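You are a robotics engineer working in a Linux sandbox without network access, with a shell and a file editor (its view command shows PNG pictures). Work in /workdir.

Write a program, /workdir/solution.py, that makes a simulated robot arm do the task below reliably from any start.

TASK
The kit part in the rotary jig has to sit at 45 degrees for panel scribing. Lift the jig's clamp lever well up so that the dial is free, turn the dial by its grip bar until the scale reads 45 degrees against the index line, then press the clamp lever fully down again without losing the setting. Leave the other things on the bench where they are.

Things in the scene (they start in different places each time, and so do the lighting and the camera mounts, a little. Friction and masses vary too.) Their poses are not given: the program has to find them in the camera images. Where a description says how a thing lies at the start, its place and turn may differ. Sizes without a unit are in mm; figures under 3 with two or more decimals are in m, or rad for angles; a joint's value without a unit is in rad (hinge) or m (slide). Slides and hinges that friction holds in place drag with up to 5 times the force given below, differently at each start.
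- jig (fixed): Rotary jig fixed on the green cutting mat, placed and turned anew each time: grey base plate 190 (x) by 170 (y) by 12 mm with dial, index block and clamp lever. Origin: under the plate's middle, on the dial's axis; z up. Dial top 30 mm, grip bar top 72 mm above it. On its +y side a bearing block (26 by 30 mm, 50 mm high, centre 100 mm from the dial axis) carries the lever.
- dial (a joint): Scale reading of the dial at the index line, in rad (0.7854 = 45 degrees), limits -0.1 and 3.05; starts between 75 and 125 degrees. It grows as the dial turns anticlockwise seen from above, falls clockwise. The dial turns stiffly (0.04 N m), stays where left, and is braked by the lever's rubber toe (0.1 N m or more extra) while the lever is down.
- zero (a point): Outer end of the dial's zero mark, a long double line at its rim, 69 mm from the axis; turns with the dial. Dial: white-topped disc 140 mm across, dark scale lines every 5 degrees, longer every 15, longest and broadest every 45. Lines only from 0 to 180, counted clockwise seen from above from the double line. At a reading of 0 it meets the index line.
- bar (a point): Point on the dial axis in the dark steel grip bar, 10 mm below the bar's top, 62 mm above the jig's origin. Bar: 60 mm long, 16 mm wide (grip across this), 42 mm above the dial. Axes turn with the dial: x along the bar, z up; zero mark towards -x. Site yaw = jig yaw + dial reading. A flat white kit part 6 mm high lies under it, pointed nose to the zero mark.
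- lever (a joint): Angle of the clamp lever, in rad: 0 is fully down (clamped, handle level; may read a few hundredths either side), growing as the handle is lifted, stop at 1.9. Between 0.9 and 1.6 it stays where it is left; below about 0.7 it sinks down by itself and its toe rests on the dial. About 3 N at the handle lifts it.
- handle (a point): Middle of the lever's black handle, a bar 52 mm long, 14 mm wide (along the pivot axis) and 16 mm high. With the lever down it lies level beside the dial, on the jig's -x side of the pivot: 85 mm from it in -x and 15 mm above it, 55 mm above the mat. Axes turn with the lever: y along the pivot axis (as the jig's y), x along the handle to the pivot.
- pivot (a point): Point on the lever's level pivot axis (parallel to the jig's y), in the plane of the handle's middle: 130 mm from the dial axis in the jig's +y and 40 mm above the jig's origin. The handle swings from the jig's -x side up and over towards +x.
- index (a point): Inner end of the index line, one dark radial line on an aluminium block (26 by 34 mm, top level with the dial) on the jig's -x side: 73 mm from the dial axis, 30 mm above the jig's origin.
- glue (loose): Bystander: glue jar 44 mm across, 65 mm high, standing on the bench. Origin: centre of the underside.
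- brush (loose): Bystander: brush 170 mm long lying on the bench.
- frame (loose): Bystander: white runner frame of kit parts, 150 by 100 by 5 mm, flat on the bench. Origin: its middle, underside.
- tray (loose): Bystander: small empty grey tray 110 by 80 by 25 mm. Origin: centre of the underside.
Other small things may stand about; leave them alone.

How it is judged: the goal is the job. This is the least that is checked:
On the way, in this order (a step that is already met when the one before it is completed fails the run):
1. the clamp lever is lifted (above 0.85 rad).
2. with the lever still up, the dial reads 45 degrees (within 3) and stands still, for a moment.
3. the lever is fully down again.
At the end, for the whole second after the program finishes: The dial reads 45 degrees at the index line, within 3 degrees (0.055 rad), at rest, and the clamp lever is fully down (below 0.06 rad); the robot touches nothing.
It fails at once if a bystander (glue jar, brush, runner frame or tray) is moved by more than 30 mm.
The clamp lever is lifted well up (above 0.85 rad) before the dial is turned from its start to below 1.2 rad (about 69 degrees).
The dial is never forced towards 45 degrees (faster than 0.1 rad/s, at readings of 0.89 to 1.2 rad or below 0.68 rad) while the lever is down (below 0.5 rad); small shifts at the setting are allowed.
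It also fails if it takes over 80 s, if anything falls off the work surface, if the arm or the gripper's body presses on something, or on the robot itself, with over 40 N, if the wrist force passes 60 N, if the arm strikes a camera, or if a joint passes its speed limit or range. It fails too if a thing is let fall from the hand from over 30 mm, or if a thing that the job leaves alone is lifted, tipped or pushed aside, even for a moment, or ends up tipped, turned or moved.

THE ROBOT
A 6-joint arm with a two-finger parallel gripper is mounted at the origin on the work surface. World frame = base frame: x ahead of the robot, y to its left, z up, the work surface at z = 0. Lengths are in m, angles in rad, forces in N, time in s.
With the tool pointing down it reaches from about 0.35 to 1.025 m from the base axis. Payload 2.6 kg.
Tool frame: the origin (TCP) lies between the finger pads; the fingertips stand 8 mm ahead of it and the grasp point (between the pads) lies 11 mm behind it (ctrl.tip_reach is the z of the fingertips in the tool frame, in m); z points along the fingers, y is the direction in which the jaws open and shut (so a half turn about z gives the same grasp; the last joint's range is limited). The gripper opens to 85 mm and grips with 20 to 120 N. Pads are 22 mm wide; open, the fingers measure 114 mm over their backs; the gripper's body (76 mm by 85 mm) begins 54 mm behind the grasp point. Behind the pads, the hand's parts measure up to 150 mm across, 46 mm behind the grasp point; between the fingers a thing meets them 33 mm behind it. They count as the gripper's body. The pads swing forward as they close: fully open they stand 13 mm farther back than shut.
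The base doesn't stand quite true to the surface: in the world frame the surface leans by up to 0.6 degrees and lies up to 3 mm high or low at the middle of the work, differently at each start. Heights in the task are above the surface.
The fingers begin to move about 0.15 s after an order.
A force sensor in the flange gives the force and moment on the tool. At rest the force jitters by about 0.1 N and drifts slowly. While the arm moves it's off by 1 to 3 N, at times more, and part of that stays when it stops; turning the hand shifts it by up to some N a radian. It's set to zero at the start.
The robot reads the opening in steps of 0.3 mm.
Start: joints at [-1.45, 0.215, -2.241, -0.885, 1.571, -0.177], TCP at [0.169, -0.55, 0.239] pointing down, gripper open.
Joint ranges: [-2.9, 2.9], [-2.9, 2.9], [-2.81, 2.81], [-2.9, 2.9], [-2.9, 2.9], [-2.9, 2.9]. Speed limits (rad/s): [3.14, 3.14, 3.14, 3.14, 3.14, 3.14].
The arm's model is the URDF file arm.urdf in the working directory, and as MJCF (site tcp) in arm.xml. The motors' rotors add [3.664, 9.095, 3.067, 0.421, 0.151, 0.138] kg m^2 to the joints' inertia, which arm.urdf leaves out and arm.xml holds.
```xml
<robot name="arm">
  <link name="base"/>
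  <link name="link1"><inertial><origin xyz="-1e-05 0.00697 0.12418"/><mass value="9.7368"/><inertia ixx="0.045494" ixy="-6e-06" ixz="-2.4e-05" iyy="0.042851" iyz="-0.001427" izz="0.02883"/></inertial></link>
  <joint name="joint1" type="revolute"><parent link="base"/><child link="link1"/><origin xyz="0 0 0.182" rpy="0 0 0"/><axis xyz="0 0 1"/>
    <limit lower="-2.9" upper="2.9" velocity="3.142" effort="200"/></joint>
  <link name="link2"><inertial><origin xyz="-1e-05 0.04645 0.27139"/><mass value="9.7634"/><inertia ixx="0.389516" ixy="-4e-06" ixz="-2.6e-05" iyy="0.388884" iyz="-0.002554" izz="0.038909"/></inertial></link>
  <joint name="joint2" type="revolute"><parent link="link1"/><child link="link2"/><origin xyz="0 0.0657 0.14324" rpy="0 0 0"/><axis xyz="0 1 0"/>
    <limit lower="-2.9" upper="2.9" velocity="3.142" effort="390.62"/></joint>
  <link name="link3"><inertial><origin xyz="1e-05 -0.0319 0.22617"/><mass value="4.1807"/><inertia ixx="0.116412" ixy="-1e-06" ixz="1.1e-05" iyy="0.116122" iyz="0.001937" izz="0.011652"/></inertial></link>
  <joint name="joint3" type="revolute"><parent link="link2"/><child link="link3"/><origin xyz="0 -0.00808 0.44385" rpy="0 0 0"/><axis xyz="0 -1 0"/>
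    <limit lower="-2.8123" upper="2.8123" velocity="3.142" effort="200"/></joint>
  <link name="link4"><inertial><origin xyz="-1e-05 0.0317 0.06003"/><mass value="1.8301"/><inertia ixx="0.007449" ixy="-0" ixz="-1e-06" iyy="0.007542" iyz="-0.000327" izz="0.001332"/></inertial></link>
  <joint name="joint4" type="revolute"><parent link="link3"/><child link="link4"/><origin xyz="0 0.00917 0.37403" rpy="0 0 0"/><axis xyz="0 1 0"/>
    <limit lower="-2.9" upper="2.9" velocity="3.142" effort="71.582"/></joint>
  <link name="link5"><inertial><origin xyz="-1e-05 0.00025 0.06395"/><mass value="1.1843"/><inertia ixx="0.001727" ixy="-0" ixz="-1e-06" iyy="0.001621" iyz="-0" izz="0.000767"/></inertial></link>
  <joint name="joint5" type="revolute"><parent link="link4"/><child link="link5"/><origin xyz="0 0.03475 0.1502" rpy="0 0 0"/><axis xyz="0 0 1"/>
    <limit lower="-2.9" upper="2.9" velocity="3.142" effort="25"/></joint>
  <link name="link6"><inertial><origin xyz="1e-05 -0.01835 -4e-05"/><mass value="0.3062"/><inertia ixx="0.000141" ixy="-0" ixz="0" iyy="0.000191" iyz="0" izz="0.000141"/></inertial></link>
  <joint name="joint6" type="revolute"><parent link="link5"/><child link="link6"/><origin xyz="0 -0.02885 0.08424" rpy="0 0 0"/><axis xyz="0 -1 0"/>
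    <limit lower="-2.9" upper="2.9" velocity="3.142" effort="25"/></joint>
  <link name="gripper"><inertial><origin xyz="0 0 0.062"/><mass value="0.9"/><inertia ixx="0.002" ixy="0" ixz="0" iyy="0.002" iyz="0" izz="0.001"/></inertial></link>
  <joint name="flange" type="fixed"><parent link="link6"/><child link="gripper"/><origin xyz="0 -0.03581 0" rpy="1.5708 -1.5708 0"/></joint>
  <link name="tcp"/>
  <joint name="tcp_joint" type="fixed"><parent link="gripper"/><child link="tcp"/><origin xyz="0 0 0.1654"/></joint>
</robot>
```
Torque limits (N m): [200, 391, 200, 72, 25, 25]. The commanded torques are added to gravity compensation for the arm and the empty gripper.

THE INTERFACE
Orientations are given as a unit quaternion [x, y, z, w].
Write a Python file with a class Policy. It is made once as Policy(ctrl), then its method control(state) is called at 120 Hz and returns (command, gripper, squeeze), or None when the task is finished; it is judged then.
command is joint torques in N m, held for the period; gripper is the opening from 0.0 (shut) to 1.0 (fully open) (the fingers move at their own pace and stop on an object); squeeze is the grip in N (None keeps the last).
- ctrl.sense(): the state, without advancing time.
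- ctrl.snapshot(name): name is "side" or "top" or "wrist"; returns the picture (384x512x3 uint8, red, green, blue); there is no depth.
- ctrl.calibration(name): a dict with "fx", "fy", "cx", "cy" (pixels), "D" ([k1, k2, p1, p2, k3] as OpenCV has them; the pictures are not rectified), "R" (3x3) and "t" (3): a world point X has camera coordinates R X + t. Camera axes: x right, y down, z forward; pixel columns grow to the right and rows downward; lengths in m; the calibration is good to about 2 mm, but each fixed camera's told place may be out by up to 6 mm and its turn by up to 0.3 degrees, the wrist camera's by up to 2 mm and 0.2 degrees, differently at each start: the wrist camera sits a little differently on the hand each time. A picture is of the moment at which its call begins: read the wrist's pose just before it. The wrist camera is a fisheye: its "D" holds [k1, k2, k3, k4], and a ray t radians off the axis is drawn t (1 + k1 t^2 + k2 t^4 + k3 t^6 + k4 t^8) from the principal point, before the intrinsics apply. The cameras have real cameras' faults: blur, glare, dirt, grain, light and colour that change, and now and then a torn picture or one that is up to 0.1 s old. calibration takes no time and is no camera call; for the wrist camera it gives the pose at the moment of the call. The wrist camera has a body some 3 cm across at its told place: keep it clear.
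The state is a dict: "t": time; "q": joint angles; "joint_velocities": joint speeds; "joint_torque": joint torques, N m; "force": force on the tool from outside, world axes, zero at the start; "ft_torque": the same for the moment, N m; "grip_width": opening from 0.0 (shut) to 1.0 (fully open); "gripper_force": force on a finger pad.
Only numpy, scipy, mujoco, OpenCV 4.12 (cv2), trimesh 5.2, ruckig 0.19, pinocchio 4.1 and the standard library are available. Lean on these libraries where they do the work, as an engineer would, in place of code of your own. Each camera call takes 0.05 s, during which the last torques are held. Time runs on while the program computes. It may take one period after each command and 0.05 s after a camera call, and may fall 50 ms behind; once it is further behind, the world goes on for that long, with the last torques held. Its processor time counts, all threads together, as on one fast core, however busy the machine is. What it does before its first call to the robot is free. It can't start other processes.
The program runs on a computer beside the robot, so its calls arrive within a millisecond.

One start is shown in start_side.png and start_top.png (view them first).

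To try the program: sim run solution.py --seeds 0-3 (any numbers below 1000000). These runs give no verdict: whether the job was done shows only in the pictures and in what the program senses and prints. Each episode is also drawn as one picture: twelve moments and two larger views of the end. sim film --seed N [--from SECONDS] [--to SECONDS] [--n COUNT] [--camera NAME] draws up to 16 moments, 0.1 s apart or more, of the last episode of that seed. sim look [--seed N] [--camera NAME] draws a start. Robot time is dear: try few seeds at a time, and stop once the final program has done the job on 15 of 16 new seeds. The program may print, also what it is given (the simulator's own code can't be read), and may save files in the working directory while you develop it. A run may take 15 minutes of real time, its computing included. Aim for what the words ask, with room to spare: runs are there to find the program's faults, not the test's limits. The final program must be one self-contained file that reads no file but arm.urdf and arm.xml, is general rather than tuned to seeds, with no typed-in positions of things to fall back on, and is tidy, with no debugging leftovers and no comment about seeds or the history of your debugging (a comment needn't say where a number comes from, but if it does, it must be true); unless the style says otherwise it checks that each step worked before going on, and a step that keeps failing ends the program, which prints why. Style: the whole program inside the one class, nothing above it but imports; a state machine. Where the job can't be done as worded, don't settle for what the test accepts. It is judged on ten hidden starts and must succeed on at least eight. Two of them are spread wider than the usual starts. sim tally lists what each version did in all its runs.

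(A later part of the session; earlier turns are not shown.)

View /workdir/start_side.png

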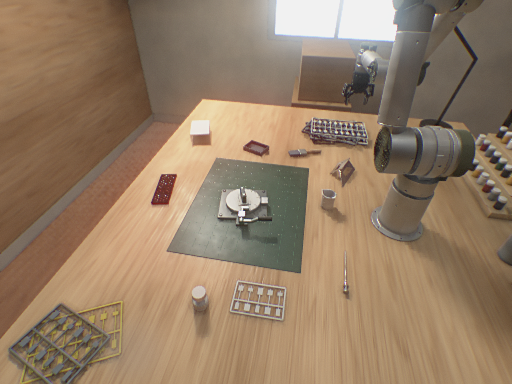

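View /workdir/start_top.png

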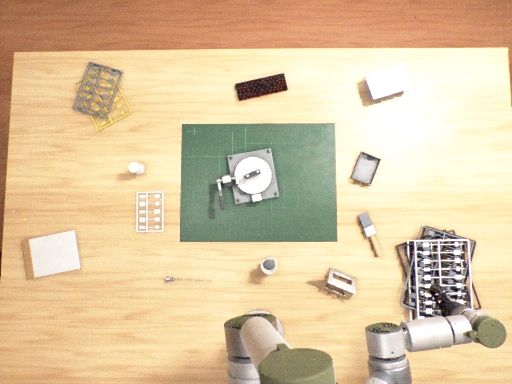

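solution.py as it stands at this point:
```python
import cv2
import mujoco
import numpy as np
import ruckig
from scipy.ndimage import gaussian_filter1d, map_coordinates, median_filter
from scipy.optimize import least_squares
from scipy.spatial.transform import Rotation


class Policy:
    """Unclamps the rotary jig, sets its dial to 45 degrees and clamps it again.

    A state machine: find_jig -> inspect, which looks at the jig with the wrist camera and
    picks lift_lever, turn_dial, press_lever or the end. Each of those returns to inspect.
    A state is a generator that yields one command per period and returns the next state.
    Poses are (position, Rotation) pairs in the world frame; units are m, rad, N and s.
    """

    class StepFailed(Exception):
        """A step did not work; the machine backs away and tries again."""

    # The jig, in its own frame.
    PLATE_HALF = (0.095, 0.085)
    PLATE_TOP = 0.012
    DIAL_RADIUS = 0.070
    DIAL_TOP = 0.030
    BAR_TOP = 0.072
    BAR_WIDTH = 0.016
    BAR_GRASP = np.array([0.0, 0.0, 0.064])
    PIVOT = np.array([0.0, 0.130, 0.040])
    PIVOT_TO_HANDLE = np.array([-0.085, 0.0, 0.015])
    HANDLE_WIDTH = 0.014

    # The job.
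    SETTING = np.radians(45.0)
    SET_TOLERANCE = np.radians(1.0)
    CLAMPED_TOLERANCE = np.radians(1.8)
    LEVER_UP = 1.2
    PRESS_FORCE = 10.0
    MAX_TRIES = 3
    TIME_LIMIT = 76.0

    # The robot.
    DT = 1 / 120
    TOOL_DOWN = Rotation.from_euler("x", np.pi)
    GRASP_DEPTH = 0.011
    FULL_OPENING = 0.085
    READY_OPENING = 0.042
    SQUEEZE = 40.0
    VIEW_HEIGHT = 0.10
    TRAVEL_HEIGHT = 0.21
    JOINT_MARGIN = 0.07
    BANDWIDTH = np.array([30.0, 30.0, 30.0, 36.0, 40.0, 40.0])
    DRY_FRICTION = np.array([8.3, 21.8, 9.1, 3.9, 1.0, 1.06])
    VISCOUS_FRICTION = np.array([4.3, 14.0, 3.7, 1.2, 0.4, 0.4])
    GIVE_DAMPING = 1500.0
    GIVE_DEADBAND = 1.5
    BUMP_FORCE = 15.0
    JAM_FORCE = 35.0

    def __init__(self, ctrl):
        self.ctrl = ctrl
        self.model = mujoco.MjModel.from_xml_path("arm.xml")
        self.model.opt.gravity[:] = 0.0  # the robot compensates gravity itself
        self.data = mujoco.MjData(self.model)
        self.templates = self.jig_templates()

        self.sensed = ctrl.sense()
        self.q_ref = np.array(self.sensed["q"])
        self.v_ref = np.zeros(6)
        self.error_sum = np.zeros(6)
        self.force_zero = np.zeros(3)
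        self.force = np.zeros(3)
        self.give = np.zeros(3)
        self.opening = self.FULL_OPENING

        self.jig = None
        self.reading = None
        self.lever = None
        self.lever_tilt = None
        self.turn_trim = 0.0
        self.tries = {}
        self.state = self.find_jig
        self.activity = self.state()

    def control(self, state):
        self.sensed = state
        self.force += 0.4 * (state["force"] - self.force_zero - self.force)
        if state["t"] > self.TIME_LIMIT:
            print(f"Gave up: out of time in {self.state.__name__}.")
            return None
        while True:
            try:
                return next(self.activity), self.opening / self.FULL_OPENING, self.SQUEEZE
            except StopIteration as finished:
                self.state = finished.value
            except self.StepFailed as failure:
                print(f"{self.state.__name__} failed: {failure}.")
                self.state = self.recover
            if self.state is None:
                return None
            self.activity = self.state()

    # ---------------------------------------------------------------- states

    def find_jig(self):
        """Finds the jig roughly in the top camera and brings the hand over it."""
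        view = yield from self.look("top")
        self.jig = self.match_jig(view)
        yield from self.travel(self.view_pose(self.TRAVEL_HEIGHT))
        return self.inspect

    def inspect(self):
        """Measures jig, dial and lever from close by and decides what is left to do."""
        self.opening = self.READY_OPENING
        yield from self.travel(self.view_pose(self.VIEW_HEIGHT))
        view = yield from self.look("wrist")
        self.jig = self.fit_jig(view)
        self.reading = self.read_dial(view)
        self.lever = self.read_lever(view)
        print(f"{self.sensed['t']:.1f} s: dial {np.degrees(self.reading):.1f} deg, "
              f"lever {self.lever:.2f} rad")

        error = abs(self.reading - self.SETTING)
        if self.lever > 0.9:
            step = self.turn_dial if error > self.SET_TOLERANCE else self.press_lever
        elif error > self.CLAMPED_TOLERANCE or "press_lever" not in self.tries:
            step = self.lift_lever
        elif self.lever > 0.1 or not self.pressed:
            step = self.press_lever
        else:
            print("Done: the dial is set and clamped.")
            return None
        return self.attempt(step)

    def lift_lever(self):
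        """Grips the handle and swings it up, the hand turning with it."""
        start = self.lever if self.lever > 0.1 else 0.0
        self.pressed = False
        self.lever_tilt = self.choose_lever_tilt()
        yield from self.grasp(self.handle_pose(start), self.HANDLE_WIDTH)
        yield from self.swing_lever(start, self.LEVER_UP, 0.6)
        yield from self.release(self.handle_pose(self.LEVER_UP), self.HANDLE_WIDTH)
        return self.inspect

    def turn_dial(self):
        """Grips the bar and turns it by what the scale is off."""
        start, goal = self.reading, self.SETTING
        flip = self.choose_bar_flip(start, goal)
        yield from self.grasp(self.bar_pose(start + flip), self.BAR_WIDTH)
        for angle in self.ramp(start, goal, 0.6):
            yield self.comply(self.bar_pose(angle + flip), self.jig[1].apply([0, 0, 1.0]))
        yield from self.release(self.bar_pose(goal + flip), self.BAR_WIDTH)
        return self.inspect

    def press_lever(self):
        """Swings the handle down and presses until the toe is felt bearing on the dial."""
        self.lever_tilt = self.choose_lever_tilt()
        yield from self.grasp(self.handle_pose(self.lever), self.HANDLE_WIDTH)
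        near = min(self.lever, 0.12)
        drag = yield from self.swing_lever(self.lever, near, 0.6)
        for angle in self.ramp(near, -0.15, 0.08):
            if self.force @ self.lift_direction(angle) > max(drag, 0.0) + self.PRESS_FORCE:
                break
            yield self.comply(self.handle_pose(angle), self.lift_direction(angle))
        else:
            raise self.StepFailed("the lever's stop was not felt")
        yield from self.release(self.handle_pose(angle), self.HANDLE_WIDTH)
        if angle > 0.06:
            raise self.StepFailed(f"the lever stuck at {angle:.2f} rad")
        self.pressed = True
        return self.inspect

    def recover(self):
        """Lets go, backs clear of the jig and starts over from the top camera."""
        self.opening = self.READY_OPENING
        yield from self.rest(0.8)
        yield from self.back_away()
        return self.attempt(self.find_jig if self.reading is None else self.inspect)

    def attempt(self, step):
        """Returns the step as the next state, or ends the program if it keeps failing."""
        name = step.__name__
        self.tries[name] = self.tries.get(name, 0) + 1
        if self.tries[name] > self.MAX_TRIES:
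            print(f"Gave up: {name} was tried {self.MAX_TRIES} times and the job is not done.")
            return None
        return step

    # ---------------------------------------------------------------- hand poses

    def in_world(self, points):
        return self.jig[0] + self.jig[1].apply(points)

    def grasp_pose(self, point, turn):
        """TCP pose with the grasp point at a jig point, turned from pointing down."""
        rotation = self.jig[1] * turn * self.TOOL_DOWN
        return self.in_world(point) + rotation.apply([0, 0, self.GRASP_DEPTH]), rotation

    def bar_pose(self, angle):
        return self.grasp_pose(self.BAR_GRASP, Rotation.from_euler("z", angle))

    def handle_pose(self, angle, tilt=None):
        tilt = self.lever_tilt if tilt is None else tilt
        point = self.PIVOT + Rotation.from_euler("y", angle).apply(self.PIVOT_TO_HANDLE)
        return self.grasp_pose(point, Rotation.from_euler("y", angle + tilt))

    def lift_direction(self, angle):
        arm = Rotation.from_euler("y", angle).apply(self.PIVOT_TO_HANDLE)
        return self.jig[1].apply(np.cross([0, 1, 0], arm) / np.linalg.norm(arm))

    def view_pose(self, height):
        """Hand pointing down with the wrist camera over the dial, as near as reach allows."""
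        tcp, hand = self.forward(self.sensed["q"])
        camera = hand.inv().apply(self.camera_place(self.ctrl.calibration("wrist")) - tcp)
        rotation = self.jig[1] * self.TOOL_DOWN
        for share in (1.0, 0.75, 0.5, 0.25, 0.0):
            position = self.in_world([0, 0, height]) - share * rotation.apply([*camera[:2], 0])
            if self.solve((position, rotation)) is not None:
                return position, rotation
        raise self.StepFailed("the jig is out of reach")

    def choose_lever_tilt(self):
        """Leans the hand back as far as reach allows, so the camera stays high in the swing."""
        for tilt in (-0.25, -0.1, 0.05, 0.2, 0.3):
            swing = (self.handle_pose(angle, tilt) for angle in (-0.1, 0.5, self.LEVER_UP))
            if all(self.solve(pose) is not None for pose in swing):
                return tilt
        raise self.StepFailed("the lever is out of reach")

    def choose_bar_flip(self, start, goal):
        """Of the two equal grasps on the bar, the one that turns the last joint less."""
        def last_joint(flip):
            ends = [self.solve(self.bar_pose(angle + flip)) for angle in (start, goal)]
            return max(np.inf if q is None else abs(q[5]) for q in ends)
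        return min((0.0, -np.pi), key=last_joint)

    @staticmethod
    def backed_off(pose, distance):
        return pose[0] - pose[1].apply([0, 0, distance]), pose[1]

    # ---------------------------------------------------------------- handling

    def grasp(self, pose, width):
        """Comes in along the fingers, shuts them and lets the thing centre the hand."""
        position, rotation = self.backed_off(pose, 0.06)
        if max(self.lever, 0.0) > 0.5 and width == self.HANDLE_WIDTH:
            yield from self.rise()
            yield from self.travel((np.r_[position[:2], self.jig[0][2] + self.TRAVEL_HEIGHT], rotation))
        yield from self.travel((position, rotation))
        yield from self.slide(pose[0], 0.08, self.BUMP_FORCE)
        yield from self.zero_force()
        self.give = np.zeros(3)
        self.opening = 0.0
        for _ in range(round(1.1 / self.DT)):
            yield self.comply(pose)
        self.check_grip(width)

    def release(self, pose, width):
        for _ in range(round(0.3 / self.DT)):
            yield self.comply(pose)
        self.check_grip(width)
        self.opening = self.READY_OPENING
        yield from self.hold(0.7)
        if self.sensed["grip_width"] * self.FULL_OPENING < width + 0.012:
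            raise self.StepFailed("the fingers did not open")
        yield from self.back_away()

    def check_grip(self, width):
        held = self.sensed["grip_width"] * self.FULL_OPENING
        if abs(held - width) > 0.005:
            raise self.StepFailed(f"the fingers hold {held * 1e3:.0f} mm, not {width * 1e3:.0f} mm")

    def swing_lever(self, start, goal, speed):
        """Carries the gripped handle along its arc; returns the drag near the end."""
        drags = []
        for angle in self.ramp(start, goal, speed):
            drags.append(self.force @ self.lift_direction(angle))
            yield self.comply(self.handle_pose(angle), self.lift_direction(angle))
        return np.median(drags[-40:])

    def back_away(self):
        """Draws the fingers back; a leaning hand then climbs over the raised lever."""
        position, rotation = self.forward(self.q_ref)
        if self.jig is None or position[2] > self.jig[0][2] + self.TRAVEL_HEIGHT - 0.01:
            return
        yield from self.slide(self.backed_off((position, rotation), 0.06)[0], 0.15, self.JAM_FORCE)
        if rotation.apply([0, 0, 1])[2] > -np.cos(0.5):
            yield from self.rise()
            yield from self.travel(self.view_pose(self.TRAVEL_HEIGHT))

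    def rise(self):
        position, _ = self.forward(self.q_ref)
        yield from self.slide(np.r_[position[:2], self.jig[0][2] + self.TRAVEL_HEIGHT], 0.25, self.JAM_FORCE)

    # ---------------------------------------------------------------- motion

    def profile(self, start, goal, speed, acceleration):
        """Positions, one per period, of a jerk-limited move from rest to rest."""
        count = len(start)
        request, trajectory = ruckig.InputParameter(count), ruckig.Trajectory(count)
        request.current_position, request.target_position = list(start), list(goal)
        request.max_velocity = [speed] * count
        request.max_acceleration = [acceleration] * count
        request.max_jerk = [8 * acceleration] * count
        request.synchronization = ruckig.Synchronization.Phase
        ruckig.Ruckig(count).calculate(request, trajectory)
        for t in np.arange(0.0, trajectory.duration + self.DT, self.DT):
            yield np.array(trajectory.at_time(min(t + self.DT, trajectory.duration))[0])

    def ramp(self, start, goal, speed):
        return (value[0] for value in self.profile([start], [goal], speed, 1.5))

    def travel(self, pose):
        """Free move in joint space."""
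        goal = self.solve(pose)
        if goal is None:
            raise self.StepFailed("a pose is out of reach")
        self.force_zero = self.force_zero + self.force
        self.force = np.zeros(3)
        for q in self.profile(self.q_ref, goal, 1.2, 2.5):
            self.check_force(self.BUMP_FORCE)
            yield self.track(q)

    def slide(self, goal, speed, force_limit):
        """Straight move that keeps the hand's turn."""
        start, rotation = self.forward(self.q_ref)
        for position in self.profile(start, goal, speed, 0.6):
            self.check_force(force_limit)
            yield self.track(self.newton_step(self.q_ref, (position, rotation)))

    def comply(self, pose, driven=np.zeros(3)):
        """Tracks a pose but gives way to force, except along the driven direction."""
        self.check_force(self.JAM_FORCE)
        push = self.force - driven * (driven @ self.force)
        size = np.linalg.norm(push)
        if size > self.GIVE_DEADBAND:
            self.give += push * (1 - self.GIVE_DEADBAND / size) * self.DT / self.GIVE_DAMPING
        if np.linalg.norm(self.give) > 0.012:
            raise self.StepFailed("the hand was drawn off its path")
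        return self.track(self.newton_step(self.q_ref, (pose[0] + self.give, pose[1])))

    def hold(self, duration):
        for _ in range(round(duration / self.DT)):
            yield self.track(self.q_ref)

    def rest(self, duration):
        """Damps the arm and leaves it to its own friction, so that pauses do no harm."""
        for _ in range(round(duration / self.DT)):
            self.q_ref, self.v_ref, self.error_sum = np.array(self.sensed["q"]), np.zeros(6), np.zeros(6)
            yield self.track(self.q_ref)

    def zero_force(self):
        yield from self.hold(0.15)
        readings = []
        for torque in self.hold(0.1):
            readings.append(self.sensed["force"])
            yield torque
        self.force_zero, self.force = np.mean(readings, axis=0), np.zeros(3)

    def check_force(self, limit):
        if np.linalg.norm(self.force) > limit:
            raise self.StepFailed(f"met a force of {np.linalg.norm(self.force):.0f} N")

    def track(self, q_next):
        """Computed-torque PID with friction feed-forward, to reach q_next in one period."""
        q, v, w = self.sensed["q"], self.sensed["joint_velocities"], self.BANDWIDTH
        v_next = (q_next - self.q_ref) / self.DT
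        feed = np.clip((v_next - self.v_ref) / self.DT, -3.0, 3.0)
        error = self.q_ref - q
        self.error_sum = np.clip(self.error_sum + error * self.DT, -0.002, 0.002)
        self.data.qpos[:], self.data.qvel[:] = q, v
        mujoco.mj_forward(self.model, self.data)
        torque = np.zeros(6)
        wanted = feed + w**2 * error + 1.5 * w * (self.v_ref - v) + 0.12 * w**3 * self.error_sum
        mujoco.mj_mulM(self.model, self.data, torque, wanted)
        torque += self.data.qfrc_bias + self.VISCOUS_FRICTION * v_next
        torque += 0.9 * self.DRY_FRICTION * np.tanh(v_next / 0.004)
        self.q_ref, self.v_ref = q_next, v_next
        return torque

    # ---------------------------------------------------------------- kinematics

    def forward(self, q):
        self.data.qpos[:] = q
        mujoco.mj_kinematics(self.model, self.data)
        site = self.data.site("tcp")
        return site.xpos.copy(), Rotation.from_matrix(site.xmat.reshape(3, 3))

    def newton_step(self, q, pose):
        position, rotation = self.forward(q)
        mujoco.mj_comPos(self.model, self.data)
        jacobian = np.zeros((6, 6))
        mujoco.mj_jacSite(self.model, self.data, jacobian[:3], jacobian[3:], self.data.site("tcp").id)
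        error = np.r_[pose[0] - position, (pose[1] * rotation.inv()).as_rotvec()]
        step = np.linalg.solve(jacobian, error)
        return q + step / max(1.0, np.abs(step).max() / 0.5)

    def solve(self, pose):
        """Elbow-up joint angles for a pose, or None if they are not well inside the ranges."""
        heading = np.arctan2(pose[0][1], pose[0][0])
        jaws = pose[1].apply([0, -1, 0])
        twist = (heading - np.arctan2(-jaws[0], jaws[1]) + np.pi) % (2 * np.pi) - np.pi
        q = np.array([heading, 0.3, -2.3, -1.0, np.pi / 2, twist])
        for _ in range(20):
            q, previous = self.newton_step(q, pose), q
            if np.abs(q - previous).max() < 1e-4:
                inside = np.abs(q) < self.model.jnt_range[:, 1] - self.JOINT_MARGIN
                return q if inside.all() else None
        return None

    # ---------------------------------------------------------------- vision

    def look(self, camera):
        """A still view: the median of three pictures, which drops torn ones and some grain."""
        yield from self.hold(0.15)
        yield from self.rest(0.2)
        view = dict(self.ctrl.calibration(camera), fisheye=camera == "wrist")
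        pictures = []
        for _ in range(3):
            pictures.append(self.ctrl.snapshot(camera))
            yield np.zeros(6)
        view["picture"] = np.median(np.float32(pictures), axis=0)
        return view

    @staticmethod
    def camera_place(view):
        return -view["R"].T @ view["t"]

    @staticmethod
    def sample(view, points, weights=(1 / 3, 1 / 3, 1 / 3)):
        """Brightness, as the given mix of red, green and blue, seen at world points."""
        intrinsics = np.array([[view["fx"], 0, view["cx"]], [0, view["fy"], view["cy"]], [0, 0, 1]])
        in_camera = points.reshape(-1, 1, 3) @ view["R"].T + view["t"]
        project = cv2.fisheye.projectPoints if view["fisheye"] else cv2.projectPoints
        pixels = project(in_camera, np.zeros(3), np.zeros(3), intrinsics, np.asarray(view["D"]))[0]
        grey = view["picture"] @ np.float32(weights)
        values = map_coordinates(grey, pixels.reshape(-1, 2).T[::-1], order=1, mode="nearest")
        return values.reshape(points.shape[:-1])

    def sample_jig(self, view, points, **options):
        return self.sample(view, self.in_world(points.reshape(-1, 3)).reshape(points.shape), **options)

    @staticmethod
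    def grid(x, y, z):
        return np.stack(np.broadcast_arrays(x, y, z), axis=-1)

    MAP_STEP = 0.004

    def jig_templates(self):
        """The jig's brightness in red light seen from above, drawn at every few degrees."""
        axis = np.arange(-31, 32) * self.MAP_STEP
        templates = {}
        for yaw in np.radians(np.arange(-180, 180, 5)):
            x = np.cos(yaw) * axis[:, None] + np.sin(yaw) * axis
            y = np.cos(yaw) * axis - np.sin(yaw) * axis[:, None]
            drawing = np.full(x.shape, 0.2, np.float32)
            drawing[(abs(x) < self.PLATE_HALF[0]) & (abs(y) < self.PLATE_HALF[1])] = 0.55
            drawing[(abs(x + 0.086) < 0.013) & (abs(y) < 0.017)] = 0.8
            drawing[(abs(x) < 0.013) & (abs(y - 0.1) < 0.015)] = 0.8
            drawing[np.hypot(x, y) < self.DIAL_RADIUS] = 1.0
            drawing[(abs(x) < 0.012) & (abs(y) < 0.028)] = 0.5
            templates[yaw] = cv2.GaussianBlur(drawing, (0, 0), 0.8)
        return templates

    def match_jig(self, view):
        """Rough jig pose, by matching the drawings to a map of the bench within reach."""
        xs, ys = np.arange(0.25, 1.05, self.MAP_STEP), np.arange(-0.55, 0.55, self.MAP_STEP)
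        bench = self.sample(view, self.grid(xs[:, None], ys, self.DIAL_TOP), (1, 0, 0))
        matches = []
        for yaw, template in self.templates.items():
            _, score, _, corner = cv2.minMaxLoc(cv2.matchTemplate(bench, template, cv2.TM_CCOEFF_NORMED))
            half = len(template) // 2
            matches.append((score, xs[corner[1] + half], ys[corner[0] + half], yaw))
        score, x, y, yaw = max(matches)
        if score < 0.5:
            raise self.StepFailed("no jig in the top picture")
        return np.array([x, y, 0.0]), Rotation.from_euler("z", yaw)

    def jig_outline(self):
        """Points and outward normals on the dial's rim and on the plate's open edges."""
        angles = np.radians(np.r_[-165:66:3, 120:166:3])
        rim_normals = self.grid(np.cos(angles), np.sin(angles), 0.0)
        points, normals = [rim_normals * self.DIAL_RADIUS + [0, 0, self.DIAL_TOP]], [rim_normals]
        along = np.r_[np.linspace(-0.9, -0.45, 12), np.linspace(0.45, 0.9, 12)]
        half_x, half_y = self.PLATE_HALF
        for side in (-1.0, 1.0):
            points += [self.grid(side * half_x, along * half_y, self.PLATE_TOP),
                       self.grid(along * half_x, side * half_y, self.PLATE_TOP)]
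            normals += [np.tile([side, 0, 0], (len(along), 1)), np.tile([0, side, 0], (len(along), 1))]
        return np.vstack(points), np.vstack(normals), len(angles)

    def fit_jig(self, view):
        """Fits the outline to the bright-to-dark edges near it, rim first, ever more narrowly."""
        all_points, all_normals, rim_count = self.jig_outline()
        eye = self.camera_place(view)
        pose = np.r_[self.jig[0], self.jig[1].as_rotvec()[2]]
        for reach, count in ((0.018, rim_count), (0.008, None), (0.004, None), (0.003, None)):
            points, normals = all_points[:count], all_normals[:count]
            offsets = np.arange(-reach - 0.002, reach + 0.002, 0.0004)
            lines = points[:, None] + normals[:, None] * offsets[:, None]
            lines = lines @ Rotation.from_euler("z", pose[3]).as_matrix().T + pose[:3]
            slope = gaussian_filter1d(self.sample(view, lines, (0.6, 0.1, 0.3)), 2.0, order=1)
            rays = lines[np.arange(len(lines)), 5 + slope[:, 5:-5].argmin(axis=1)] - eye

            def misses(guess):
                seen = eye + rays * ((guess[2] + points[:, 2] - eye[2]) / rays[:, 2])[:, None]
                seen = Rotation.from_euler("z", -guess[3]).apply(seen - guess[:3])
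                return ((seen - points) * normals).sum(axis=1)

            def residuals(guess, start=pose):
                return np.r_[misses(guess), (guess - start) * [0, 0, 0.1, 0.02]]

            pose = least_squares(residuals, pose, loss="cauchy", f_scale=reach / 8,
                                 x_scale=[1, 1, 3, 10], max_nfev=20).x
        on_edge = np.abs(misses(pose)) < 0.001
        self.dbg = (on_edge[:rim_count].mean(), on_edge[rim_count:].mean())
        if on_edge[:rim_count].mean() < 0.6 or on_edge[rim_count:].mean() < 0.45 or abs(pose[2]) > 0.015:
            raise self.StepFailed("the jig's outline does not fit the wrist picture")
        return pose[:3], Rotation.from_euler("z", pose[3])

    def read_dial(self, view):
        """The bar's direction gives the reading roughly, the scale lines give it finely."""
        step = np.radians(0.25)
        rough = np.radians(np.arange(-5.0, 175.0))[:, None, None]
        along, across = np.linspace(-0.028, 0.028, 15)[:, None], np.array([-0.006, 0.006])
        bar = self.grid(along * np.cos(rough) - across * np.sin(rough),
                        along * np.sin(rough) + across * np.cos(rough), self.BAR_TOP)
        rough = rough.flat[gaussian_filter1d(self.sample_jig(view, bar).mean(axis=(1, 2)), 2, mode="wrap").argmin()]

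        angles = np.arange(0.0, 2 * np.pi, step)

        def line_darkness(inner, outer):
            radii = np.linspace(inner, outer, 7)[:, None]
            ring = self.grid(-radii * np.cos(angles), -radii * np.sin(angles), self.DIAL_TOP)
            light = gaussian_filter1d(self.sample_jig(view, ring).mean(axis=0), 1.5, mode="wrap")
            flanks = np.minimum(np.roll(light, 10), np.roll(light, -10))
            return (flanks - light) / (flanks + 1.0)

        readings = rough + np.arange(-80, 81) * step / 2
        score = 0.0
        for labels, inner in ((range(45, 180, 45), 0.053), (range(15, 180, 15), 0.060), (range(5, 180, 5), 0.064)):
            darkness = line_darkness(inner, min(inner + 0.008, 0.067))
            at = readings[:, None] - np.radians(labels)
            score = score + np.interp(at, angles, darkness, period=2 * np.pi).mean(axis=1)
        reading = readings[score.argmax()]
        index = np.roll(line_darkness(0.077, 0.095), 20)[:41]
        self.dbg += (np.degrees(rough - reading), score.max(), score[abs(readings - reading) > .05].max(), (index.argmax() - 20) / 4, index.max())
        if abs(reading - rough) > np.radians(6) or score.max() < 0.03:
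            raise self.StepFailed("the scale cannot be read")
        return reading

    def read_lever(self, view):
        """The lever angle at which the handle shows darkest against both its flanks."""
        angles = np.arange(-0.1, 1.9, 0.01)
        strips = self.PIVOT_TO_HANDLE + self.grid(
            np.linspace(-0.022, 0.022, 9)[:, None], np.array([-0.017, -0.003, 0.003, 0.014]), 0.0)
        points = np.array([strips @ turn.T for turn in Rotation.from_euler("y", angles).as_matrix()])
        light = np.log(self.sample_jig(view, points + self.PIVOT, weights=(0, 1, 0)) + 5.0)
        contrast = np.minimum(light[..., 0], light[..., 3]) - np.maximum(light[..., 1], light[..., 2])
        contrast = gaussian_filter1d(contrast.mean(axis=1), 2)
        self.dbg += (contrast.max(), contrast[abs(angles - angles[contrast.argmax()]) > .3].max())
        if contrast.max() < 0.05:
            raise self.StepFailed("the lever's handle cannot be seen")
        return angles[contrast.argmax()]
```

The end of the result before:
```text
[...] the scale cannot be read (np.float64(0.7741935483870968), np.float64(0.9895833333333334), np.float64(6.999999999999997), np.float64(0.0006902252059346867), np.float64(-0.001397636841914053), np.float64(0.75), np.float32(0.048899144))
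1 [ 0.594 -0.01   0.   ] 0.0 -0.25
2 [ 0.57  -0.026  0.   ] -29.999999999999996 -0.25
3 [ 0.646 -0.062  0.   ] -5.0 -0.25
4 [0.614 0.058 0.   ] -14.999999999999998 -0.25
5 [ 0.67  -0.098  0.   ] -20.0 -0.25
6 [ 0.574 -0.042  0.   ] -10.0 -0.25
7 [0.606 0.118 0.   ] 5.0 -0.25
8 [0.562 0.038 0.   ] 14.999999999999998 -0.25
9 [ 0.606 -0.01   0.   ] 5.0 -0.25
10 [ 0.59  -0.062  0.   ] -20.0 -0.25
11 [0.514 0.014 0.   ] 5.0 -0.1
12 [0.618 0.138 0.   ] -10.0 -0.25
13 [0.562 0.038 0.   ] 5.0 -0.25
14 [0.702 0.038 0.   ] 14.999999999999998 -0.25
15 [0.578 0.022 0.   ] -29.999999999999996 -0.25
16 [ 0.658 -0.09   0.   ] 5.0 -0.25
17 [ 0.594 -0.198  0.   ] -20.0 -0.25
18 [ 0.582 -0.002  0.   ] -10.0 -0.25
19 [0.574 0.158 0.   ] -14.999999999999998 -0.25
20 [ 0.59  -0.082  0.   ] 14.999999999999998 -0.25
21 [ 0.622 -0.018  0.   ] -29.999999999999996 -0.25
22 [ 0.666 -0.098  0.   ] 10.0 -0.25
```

```bash
cd /workdir; cat > ov.py <<'E'
import pickle,glob,time,numpy as np,cv2
src=open('solution.py').read().replace('raise self.StepFailed("the jig\'s outline','print("the jig\'s outline').replace('        on_edge =','        self.mis=misses(pose)\n        on_edge =')
exec(src)
np.set_printoptions(precision=1,suppress=True,linewidth=170)
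class C:
    def sense(s): return dict(q=np.zeros(6))
p=Policy(C());out=[]
for f in sorted(glob.glob('d/p1*')):
    P,L=pickle.load(open(f,'rb'))
    V=lambda i:dict(P[i][1],picture=np.float32(P[i][2]),fisheye=P[i][0]=='wrist')
    j=p.match_jig(V(0))
    for i in (3,5,9):
        p.jig=j;p.jig=p.fit_jig(V(i));print(p.jig[0]*1e3,p.jig[1].as_rotvec(degrees=True),p.mis*1e3)
        g=np.linspace(.12,-.12,601);im=p.sample_jig(V(i),p.grid(g[:,None],g,.03)); im=cv2.cvtColor(im.astype(np.uint8),cv2.COLOR_GRAY2BGR)
        pts=p.jig_outline()[0];e=p.jig[1].inv().apply(p.camera_place(V(i))-p.jig[0]);pts=e+(pts-e)*((.03-e[2])/(pts[:,2]-e[2]))[:,None]
        for x,y,_ in pts: cv2.circle(im,(round(300-y/.0004),round(300-x/.0004)),1,(0,0,255),-1)
        out.append(im)
cv2.imwrite('m.png',np.vstack([np.hstack(out[:3]),np.hstack(out[3:])]))
E
python ov.py
```

View /workdir/m.png

```text
the jig's outline does not fit the wrist picture
[620.6 -32.8   3.3] [ 0.   0.  -4.3] [ 1.8  2.2  1.9  1.9  1.9  1.5  1.5  1.5  1.9  0.7  1.1  1.1  0.7  0.7  0.3 -0.1  0.3  0.3 -0.1 -0.1  0.3  0.3 -0.5 -0.5 -0.1 -0.5 -0.5  0.3  0.7  0.7 -0.1  0.3 -0.9
 -0.9 -0.9 -1.  -1.4 -1.  -1.  -1.  -1.4 -1.  -1.4 -1.4 -1.  -1.  -1.4 -1.  -1.4 -0.6 -1.   0.2  0.2 -0.2  0.1  0.1  0.5  0.5  0.1  0.9  0.1  1.3  0.9 -2.7 -3.1  2.1
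  1.3  2.1 -3.1  1.7 -2.3 -2.3 -1.9 -1.9 -1.9 -2.3 -2.3  0.1 -2.3 -1.5 -0.7 -2.7 -1.5 -0.7 -1.5 -2.2 -1.4 -1.4 -1.  -1.4 -1.4 -0.6 -1.  -0.1 -0.1 -0.1 -0.5  0.3 -0.2
  0.2 -0.2 -0.2 -0.2  1.   1.4 -0.6 -1.   0.6  0.2  0.2 -0.2 -0.6  1.4  1.4  1.4  2.2  2.2  0.2  0.6  0.6  0.6  0.6 -0.2 -0.2 -0.2  0.2  0.2  0.2  0.3 -0.1 -0.1 -0.1
 -0.5 -0.5 -0.9 -0.9  0.3 -0.1 -0.1 -0.1 -0.1  0.5  2.5  2.5  2.1 -0.3 -0.3  1.3  1.7 -0.3 -0.7  0.9 -0.3  1.  -0.6 -0.2  0.6  1.   1.4 -0.2  0.2  1.   1.8  2.2 -3.
  0.9  0.5  0.9  0.9  0.9  1.3  1.3  0.1  0.5  0.5  0.9  0.9 -0.7 -2.3 -1.6 -1.2 -0.8 -2.  -0.8 -0.4  0.4  2.4 -0.4 -2.8]
the jig's outline does not fit the wrist picture
[619.5 -32.7   3.8] [ 0.   0.  -4.1] [ 1.   1.4  1.   0.6  1.   1.   1.   0.6  0.6  1.   0.6  0.6  0.2  0.2  0.6  0.2  0.2 -0.2 -0.5 -0.5 -0.5 -0.5 -0.9 -0.5 -0.1 -0.1 -0.1  0.3  0.7  0.3 -0.1 -0.9 -0.9
 -0.5 -0.5 -0.5 -0.5 -0.5 -0.5 -0.5 -0.5 -0.5 -0.4 -0.8 -0.8 -0.8 -0.8 -0.8 -0.4 -0.   0.8  0.4  0.8  0.4  0.7  1.1  1.5  2.3  1.9  2.7  2.3  2.7 -1.7 -2.1 -2.9  2.3
 -2.9 -2.9  1.9  2.3  1.9  2.3  2.3  1.9  1.1  1.5 -1.3 -1.  -3.  -3.  -3.  -2.6 -0.6 -2.6 -2.6 -2.2 -2.3 -2.3 -1.9 -2.3 -2.3 -1.5 -1.5 -0.2 -0.2 -0.2 -0.2  0.2  0.2
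  0.2 -0.2 -0.2  0.2  0.2  0.2 -0.2 -0.2 -0.2  0.2  0.2  0.2 -0.2  0.2  0.2  0.2  0.6  0.2 -0.1 -0.1 -0.1 -0.1 -0.1  0.7  0.3 -0.1 -0.1 -0.1 -0.1 -0.1  0.3 -0.5  0.3
 -0.1  0.3 -0.5  0.3 -0.1  0.3 -0.5  1.5  1.1  1.9  1.9  2.7  0.7  0.3  0.3 -0.1  1.9 -0.1  0.3  2.  -0.1  0.8  1.6  0.4  0.4 -0.4  1.2  1.6 -0.   1.6  2.4  2.8 -0.
 -0.2 -0.2  0.2 -0.2  0.2  0.2 -0.2 -0.2  0.2 -0.2 -0.6 -0.2 -2.6 -0.6  0.2 -1.4 -0.6 -2.2 -1.  -1.8 -0.6  1.4 -0.6  1. ]
[620.3 -34.9   2.2] [ 0.   0.  -4.1] [ 1.4  1.8  2.2  1.8  1.8  1.4  0.6  0.6  1.   1.   0.2  0.2  1.   0.2  0.2 -0.2 -0.2 -0.2 -0.2  0.2  0.2  0.2 -0.2  0.2 -0.2 -0.2  0.3  0.3  0.3  0.3  0.3  0.3 -0.1
 -0.1 -0.1 -0.1  0.3 -0.1 -0.1  0.3 -0.1 -1.3 -1.3 -0.9 -1.3 -1.3 -0.8  0.4 -0.   0.8  0.8  0.8  0.8  0.8  1.2  0.4 -0.  -0.8 -0.  -0.8 -0.8 -0.  -0.  -0.4 -0.4 -0.8
 -0.8 -0.4 -0.4 -0.   2.4  2.4  2.4  2.4  2.8  0.4 -2.   2.7  2.3  2.7  2.6  0.2 -2.2 -3.  -3.  -3.   1.8 -0.2 -0.2  0.2 -1.4 -1.  -0.6 -0.6 -0.2 -0.2 -0.2 -0.2  0.2
  0.2 -0.2  0.2  0.2  0.2  0.2 -0.6 -0.2  0.2  0.2  0.2 -0.6 -0.6  0.6 -0.2  0.6  0.6  1.  -0.1 -0.1 -0.1 -0.1 -0.1 -0.1 -0.1 -0.1 -0.1 -0.1 -0.1 -0.1 -0.1 -0.1 -0.1
 -0.1 -0.1 -0.1 -0.1 -0.1 -0.1 -0.1  0.3 -0.1  2.4  2.4  2.8  2.8  0.8  1.6  2.8  1.6  1.6  0.4  0.4  0.8 -0.   0.4  0.8 -0.4 -0.   0.8 -0.8 -0.   0.8  1.2 -2.8  0.8
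  1.1 -0.1  0.3  0.7  1.1  1.5 -0.9 -2.1 -1.7 -1.3 -0.5 -2.9 -2.9 -2.9 -2.5 -1.7 -0.9 -0.9 -2.1  0.7  1.5 -0.9 -1.7 -0.5]
[562.2 -26.5  -0. ] [  0.    0.  -29.8] [ 0.6  0.2  0.6  0.2  0.2  0.2 -0.2 -1.4 -1.   0.6 -1.8 -0.6 -2.6 -1.8  1.   1.4  1.   0.6  1.   0.6  1.   0.6  0.6  0.2  0.2  0.2  0.2  0.2  0.2 -0.6 -0.2 -0.6 -0.2
 -0.2 -0.6 -0.6 -0.6 -0.6  0.2  1.4 -0.6  1.  -0.2 -0.2 -0.2 -0.2  0.2  0.2 -0.2 -0.2 -0.2 -0.2 -0.2 -0.2 -0.1 -0.1 -0.1 -0.1 -0.5 -0.1 -0.1 -0.5  0.3 -0.1  0.7  0.3
  0.7  0.7  0.7  0.3  1.1  0.7  1.1  1.1  1.1  1.1  1.1  1.   0.2  0.6  0.2 -0.2  0.6 -0.2 -0.6 -2.6  0.2  0.2 -0.6 -0.6 -0.2 -1.  -0.6  0.6  0.2 -0.2 -0.6  0.2 -0.2
 -0.2 -0.2 -0.6  0.2  0.2 -0.2  0.2  0.2  0.2 -0.2 -0.2 -0.2  0.2  0.2  0.2  1.4 -0.2  1.   0.2  0.2 -0.2 -0.2 -0.2 -0.2 -0.2 -0.2 -0.2 -0.2 -0.2 -0.2 -0.2 -0.2  0.2
 -0.2 -0.2  0.2  0.2  0.2  0.2 -0.2 -0.2  0.3  0.6  0.6  0.2  0.2  0.2 -0.2  0.2 -0.2  0.2  0.2  0.2  0.2 -0.1  0.3  0.3 -0.1 -0.1 -0.1 -0.1 -0.1  0.3  0.7  0.7  0.3
 -0.5 -0.5 -0.5  2.7  0.7  1.9 -0.1 -0.1 -0.1 -0.5 -0.5 -0.1 -0.6 -0.6 -0.6 -0.2 -0.2 -0.2 -0.2 -0.2 -0.2  0.2  0.2  0.2]
[562.5 -25.7   0.6] [  0.    0.  -29.8] [ 0.2  2.6  0.6 -0.6  0.2  0.2 -1.4  1.8 -0.6  2.2  1.8  1.4  1.4  1.4 -0.2  1.4  1.   1.   0.6  1.   1.   1.   1.   0.6  0.3  0.3 -0.1 -0.1  0.7 -0.1 -0.5  0.3 -0.1
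  0.3  0.3  0.7  1.1  1.1  1.5  1.9  0.7 -0.1 -0.1  0.3  0.3 -0.1 -0.1  0.3  0.3  0.3 -0.1 -0.1 -0.1 -0.1 -0.1 -0.1 -0.1 -0.1 -0.1 -0.1 -0.1 -0.5 -0.5 -0.5 -0.1 -0.1
 -0.1 -0.1 -0.2 -0.2 -0.2 -0.2  0.2  0.2  0.2  0.2  0.2 -0.2  0.2  0.2 -0.2 -1.  -0.3 -0.7 -0.3 -0.3 -1.1 -1.1 -1.1 -1.1 -0.7 -1.1 -0.3 -0.2  0.6  0.2 -0.2 -0.6 -0.2
 -0.2 -0.2 -0.6 -0.2 -0.2 -0.2 -0.3  0.1  0.1 -0.3  0.1 -0.3  0.1 -0.3 -0.3  0.5  0.9  0.1  0.2 -1.4  0.6 -1.   0.2 -0.6 -0.2 -0.2 -0.2  0.2 -0.2 -0.2  0.3 -0.1  0.3
 -0.1 -0.5  0.3 -0.1 -0.5 -0.1  1.9  2.3  2.3  0.2  0.2 -0.2 -0.2 -0.6 -0.2  0.2 -0.2 -0.2 -0.1 -0.1 -0.1 -0.1 -0.1 -0.1 -0.5 -0.5 -0.5 -0.1 -0.1  0.3  0.7  0.7  0.4
  0.3  0.3  0.7  0.6  1.   0.6  0.2 -0.2  0.6  1.   1.   0.6  0.2  0.1  0.5  0.1  0.5  0.1 -0.3  0.5  0.1  0.5  0.5  0.5]
[562.2 -25.8  -0.3] [  0.    0.  -29.6] [-1.   0.2  0.2 -1.   0.1 -1.5 -0.7 -0.7 -1.5 -0.7 -0.3 -0.7 -0.7 -1.5  0.5 -0.7  0.1  0.1  0.1  0.1  0.5  0.1  0.1  0.5  0.5  0.5  0.1  0.1 -0.3  0.5 -0.3 -0.7  0.1
  0.1  0.1  0.5  0.1  0.6  0.6  0.2  0.2  0.6  0.6 -1.   0.6 -1.4 -1.8 -1.4  0.6 -1.  -1.  -0.6 -0.6 -0.2 -0.2 -0.6 -0.2 -0.2  0.2  0.2 -0.2  0.2  0.2  0.2  0.3  0.3
  0.3  0.3 -0.1  0.3 -0.1 -0.1 -0.5 -0.5 -0.1 -0.5 -0.5 -1.3 -0.5 -0.6 -0.6  2.2  1.8  0.6  1.   1.   0.2  1.4  1.   1.   1.   1.   1.   2.7 -0.1  0.3 -0.1 -0.2 -0.2
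 -0.2 -0.2 -0.2 -0.6 -0.2 -0.2  0.1  0.1  0.1  0.1  0.1  0.1  0.1  0.1  0.1  0.1  0.5  0.5  0.4  0.  -0.8  0.  -0.4 -0.3 -0.7 -0.3 -0.3 -0.7 -0.3 -1.1 -0.2 -0.2 -0.6
 -0.2 -0.6 -0.6 -0.6  0.2 -0.2  0.2  1.4  1.   0.1  0.1 -0.3  0.9 -0.2 -0.6  0.2 -0.6 -0.2 -0.6 -0.2 -0.2 -0.1  0.3 -0.1  0.3  0.3  0.3  0.3  0.3  0.3 -0.1  0.7  0.7
 -0.  -0.  -0.  -0.  -0.  -0.1 -0.1 -0.1  0.3 -0.1  0.3 -0.1 -0.2 -0.2  0.2  0.2 -0.2 -0.2 -0.2 -0.2  0.2 -0.2  0.2  0.6]
```

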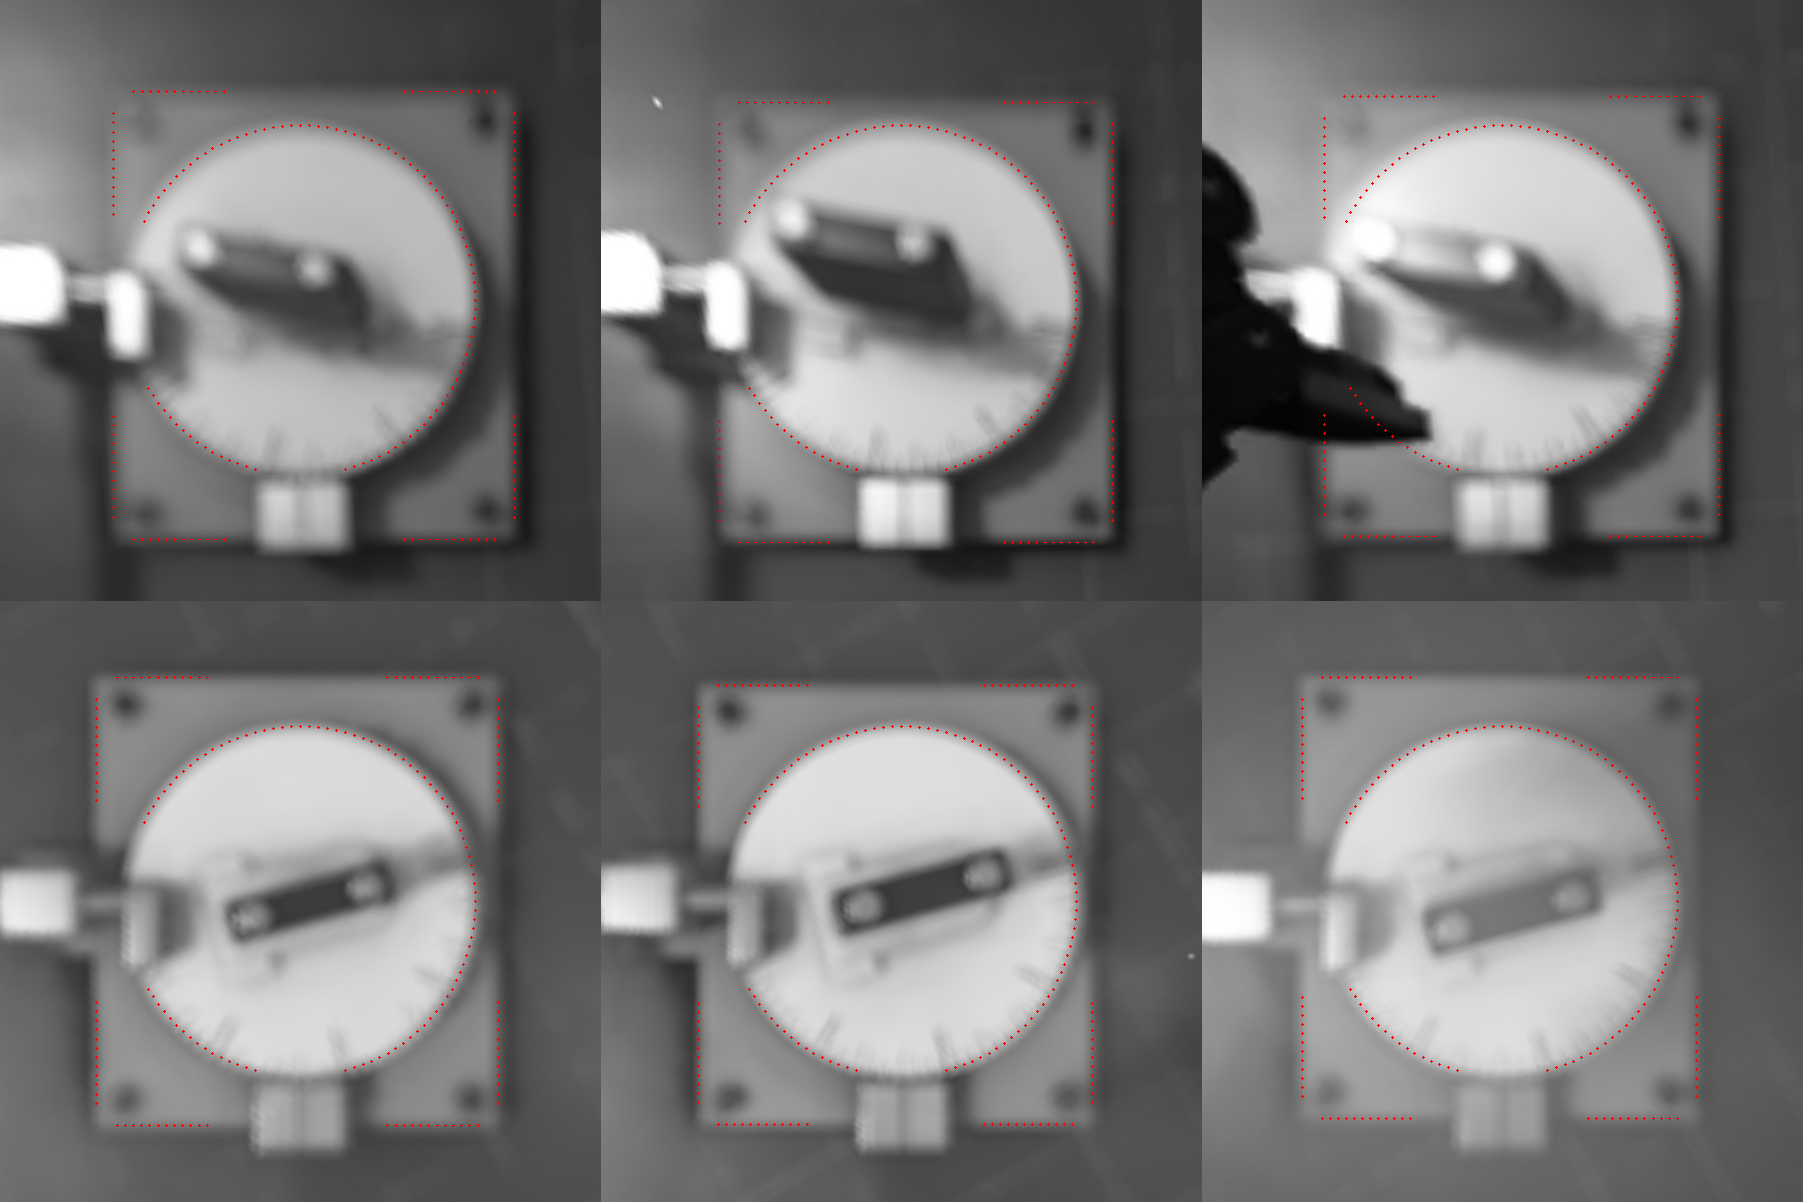

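```bash
cd /workdir; python - <<'E'
s=open('solution.py').read()
def rep(a,b):
    global s
    assert s.count(a)==1,a
    s=s.replace(a,b)
def between(a,b,new):
    global s
    i=s.index(a);j=s.index(b,i);s=s[:i]+new+s[j:]
rep("""    VIEW_HEIGHT = 0.10
    TRAVEL_HEIGHT = 0.21
""","""    VIEW_HEIGHT = 0.075
    OVER_BAR = 0.12
    OVER_LEVER = 0.20
""")
rep("        self.turn_trim = 0.0\n","        self.pressed = False\n")
rep("yield from self.travel(self.view_pose(self.TRAVEL_HEIGHT))\n        return self.inspect","yield from self.travel(self.at_height(self.view_pose(), self.OVER_LEVER))\n        return self.inspect")
rep("        yield from self.travel(self.view_pose(self.VIEW_HEIGHT))\n","""        pose = self.view_pose()
        yield from self.cross(pose, self.OVER_BAR)
        yield from self.slide(pose[0], 0.15, self.BUMP_FORCE)
""")
rep("def view_pose(self, height):","def view_pose(self):")
rep("            position = self.in_world([0, 0, height])","            height = self.VIEW_HEIGHT + (1 - share) * 0.045\n            position = self.in_world([0, 0, height])")
rep("""    @staticmethod
    def backed_off""","""    def at_height(self, pose, height):
        return np.r_[pose[0][:2], self.jig[0][2] + height], pose[1]

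    @staticmethod
    def backed_off""")
between("    def grasp(self, pose, width)","        yield from self.slide(pose[0], 0.08",'''    def grasp(self, pose, width, clearance):
        """Comes in along the fingers, shuts them and lets the thing centre the hand."""
        approach = self.backed_off(pose, 0.06)
        yield from self.cross(approach, clearance)
        yield from self.slide(approach[0], 0.2, self.BUMP_FORCE)
''')
rep("self.grasp(self.handle_pose(start), self.HANDLE_WIDTH)","self.grasp_handle(start)")
rep("self.grasp(self.handle_pose(self.lever), self.HANDLE_WIDTH)","self.grasp_handle(self.lever)")
rep("self.grasp(self.bar_pose(start + flip), self.BAR_WIDTH)","self.grasp(self.bar_pose(start + flip), self.BAR_WIDTH, self.OVER_BAR)")
s=s.replace("        self.lever_tilt = self.choose_lever_tilt()\n","")
rep("    def release(self",'''    def grasp_handle(self, angle):
        self.lever_tilt = self.choose_lever_tilt()
        clearance = self.OVER_LEVER if angle > 0.1 else self.OVER_BAR
        yield from self.grasp(self.handle_pose(angle), self.HANDLE_WIDTH, clearance)

    def release(self''')
between("    def back_away","    # ---------------------------------------------------------------- motion",'''    def back_away(self):
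        """Draws the fingers back; from a raised lever the hand then climbs over it."""
        pose = self.forward(self.q_ref)
        if self.jig is None or pose[0][2] > self.jig[0][2] + self.OVER_LEVER:
            return
        pose = self.backed_off(pose, 0.06)
        yield from self.slide(pose[0], 0.15, self.JAM_FORCE)
        if pose[0][2] > self.jig[0][2] + self.OVER_BAR + 0.02:
            yield from self.cross(self.view_pose(), self.OVER_LEVER)

    def cross(self, pose, height):
        """Goes to a point over the pose, no lower than the given height on the way."""
        position, _ = self.at_height(self.forward(self.q_ref), height)
        if position[2] > self.forward(self.q_ref)[0][2] + 0.02:
            yield from self.slide(position, 0.25, self.BUMP_FORCE)
        yield from self.travel(self.at_height(pose, height))

''')
rep("2.0, order=1)","3.0, order=1)")
rep("np.abs(misses(pose)) < 0.001\n","np.abs(misses(pose)) < 0.0015\n")
rep("loss=\"cauchy\", f_scale=reach / 8","loss=\"cauchy\", f_scale=reach / 5")
rep("flanks = np.minimum(np.roll(light, 10), np.roll(light, -10))\n            return (flanks - light) / (flanks + 1.0)","flanks = (np.roll(light, 10) + np.roll(light, -10)) / 2\n            return np.clip((flanks - light) / (flanks + 1.0), -0.1, 0.1)")
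rep("np.arange(-80, 81) * step / 2","np.arange(-160, 161) * step / 2")
rep("abs(reading - rough) > np.radians(6) or score.max() < 0.03","score.max() < 0.02")
open('solution.py','w').write(s)
E
cat > devtail.py <<'E'

import pickle
Base=Policy
class Policy(Base):
    def __init__(s,c):
        s.views=[];s.log=[];s.ev=[];super().__init__(c);np.set_printoptions(precision=3,suppress=True,linewidth=170)
        s.tag='%06d'%(abs(c.calibration('top')['t'].sum())*1e8%1e6);print('tag',s.tag)
    def look(s,cam):
        v=yield from super().look(cam)
        s.views.append((dict(v,picture=v['picture'].astype(np.uint8)),s.jig,s.sensed['t']));return v
    def read_lever(s,v):
        r=super().read_lever(v);print('   jig',s.jig[0]*1e3,'%.2f'%s.jig[1].as_rotvec(degrees=True)[2],np.array(getattr(s,'dbg',0)));return r
    def release(s,pose,w):
        print('   release t %.1f give'%s.sensed['t'],s.jig[1].inv().apply(s.give)*1e3,'F',s.force,'w %.1f'%(s.sensed['grip_width']*85),'lever angle %.3f'%((s.jig[1].inv()*pose[1]*s.TOOL_DOWN.inv()).as_rotvec()[1]-s.lever_tilt) if w==s.HANDLE_WIDTH else '','tilt',s.lever_tilt)
        yield from super().release(pose,w)
    def control(s,st):
        qr=s.q_ref.copy();r=super().control(st)
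        if r is None: pickle.dump((s.views,np.array(s.log),s.ev),open('d/r_%s.pkl'%s.tag,'wb'))
        else:
            s.log.append(np.r_[st['t'],st['q'],st['joint_velocities'],qr,s.v_ref,r[0],s.force,st['ft_torque'],s.give,st['grip_width'],st['gripper_force']]);s.ev.append(s.state.__name__)
        return r
E
cat solution.py devtail.py > dev.py; sim run dev.py --seeds 3
```

```text
seed 3: ran (40.83 s, 0.17 s of it while the program computed)
  peaks (forces smoothed over 0.04 s; joint_speed as a share of its limit): {'wrist_N': 27.48, 'joint_speed': 0.49}
  printed:
    tag 518359
       jig [621.049 -32.562   0.607] -3.99 [ 1.     0.844  0.75   0.072  0.048 -0.5    0.089  0.527 -0.023]
    4.2 s: dial 78.2 deg, lever -0.05 rad
       release t 11.4 give [ 0.923 -0.763 -0.798] F [-9.3   -0.613 -5.405] w 13.0 lever angle 1.200 tilt -0.25
       jig [621.079 -32.484   0.701] -4.03 [ 1.     0.938  0.75   0.076  0.06  -0.5    0.1    0.06   0.021]
    18.0 s: dial 78.2 deg, lever 1.23 rad
    turn_dial failed: met a force of 36 N.
    inspect failed: the lever's handle cannot be seen.
    inspect failed: the lever's handle cannot be seen.
       jig [621.06  -32.48    0.735] -4.01 [ 1.     0.958  1.     0.08   0.053 -0.5    0.1    0.059  0.019]
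    33.6 s: dial 77.0 deg, lever 1.23 rad
    turn_dial failed: met a force of 36 N.
    Gave up: inspect was tried 3 times and the job is not done.
seed 3 drawn, picture: /workdir/pics/film_6_3.png
1 run
```

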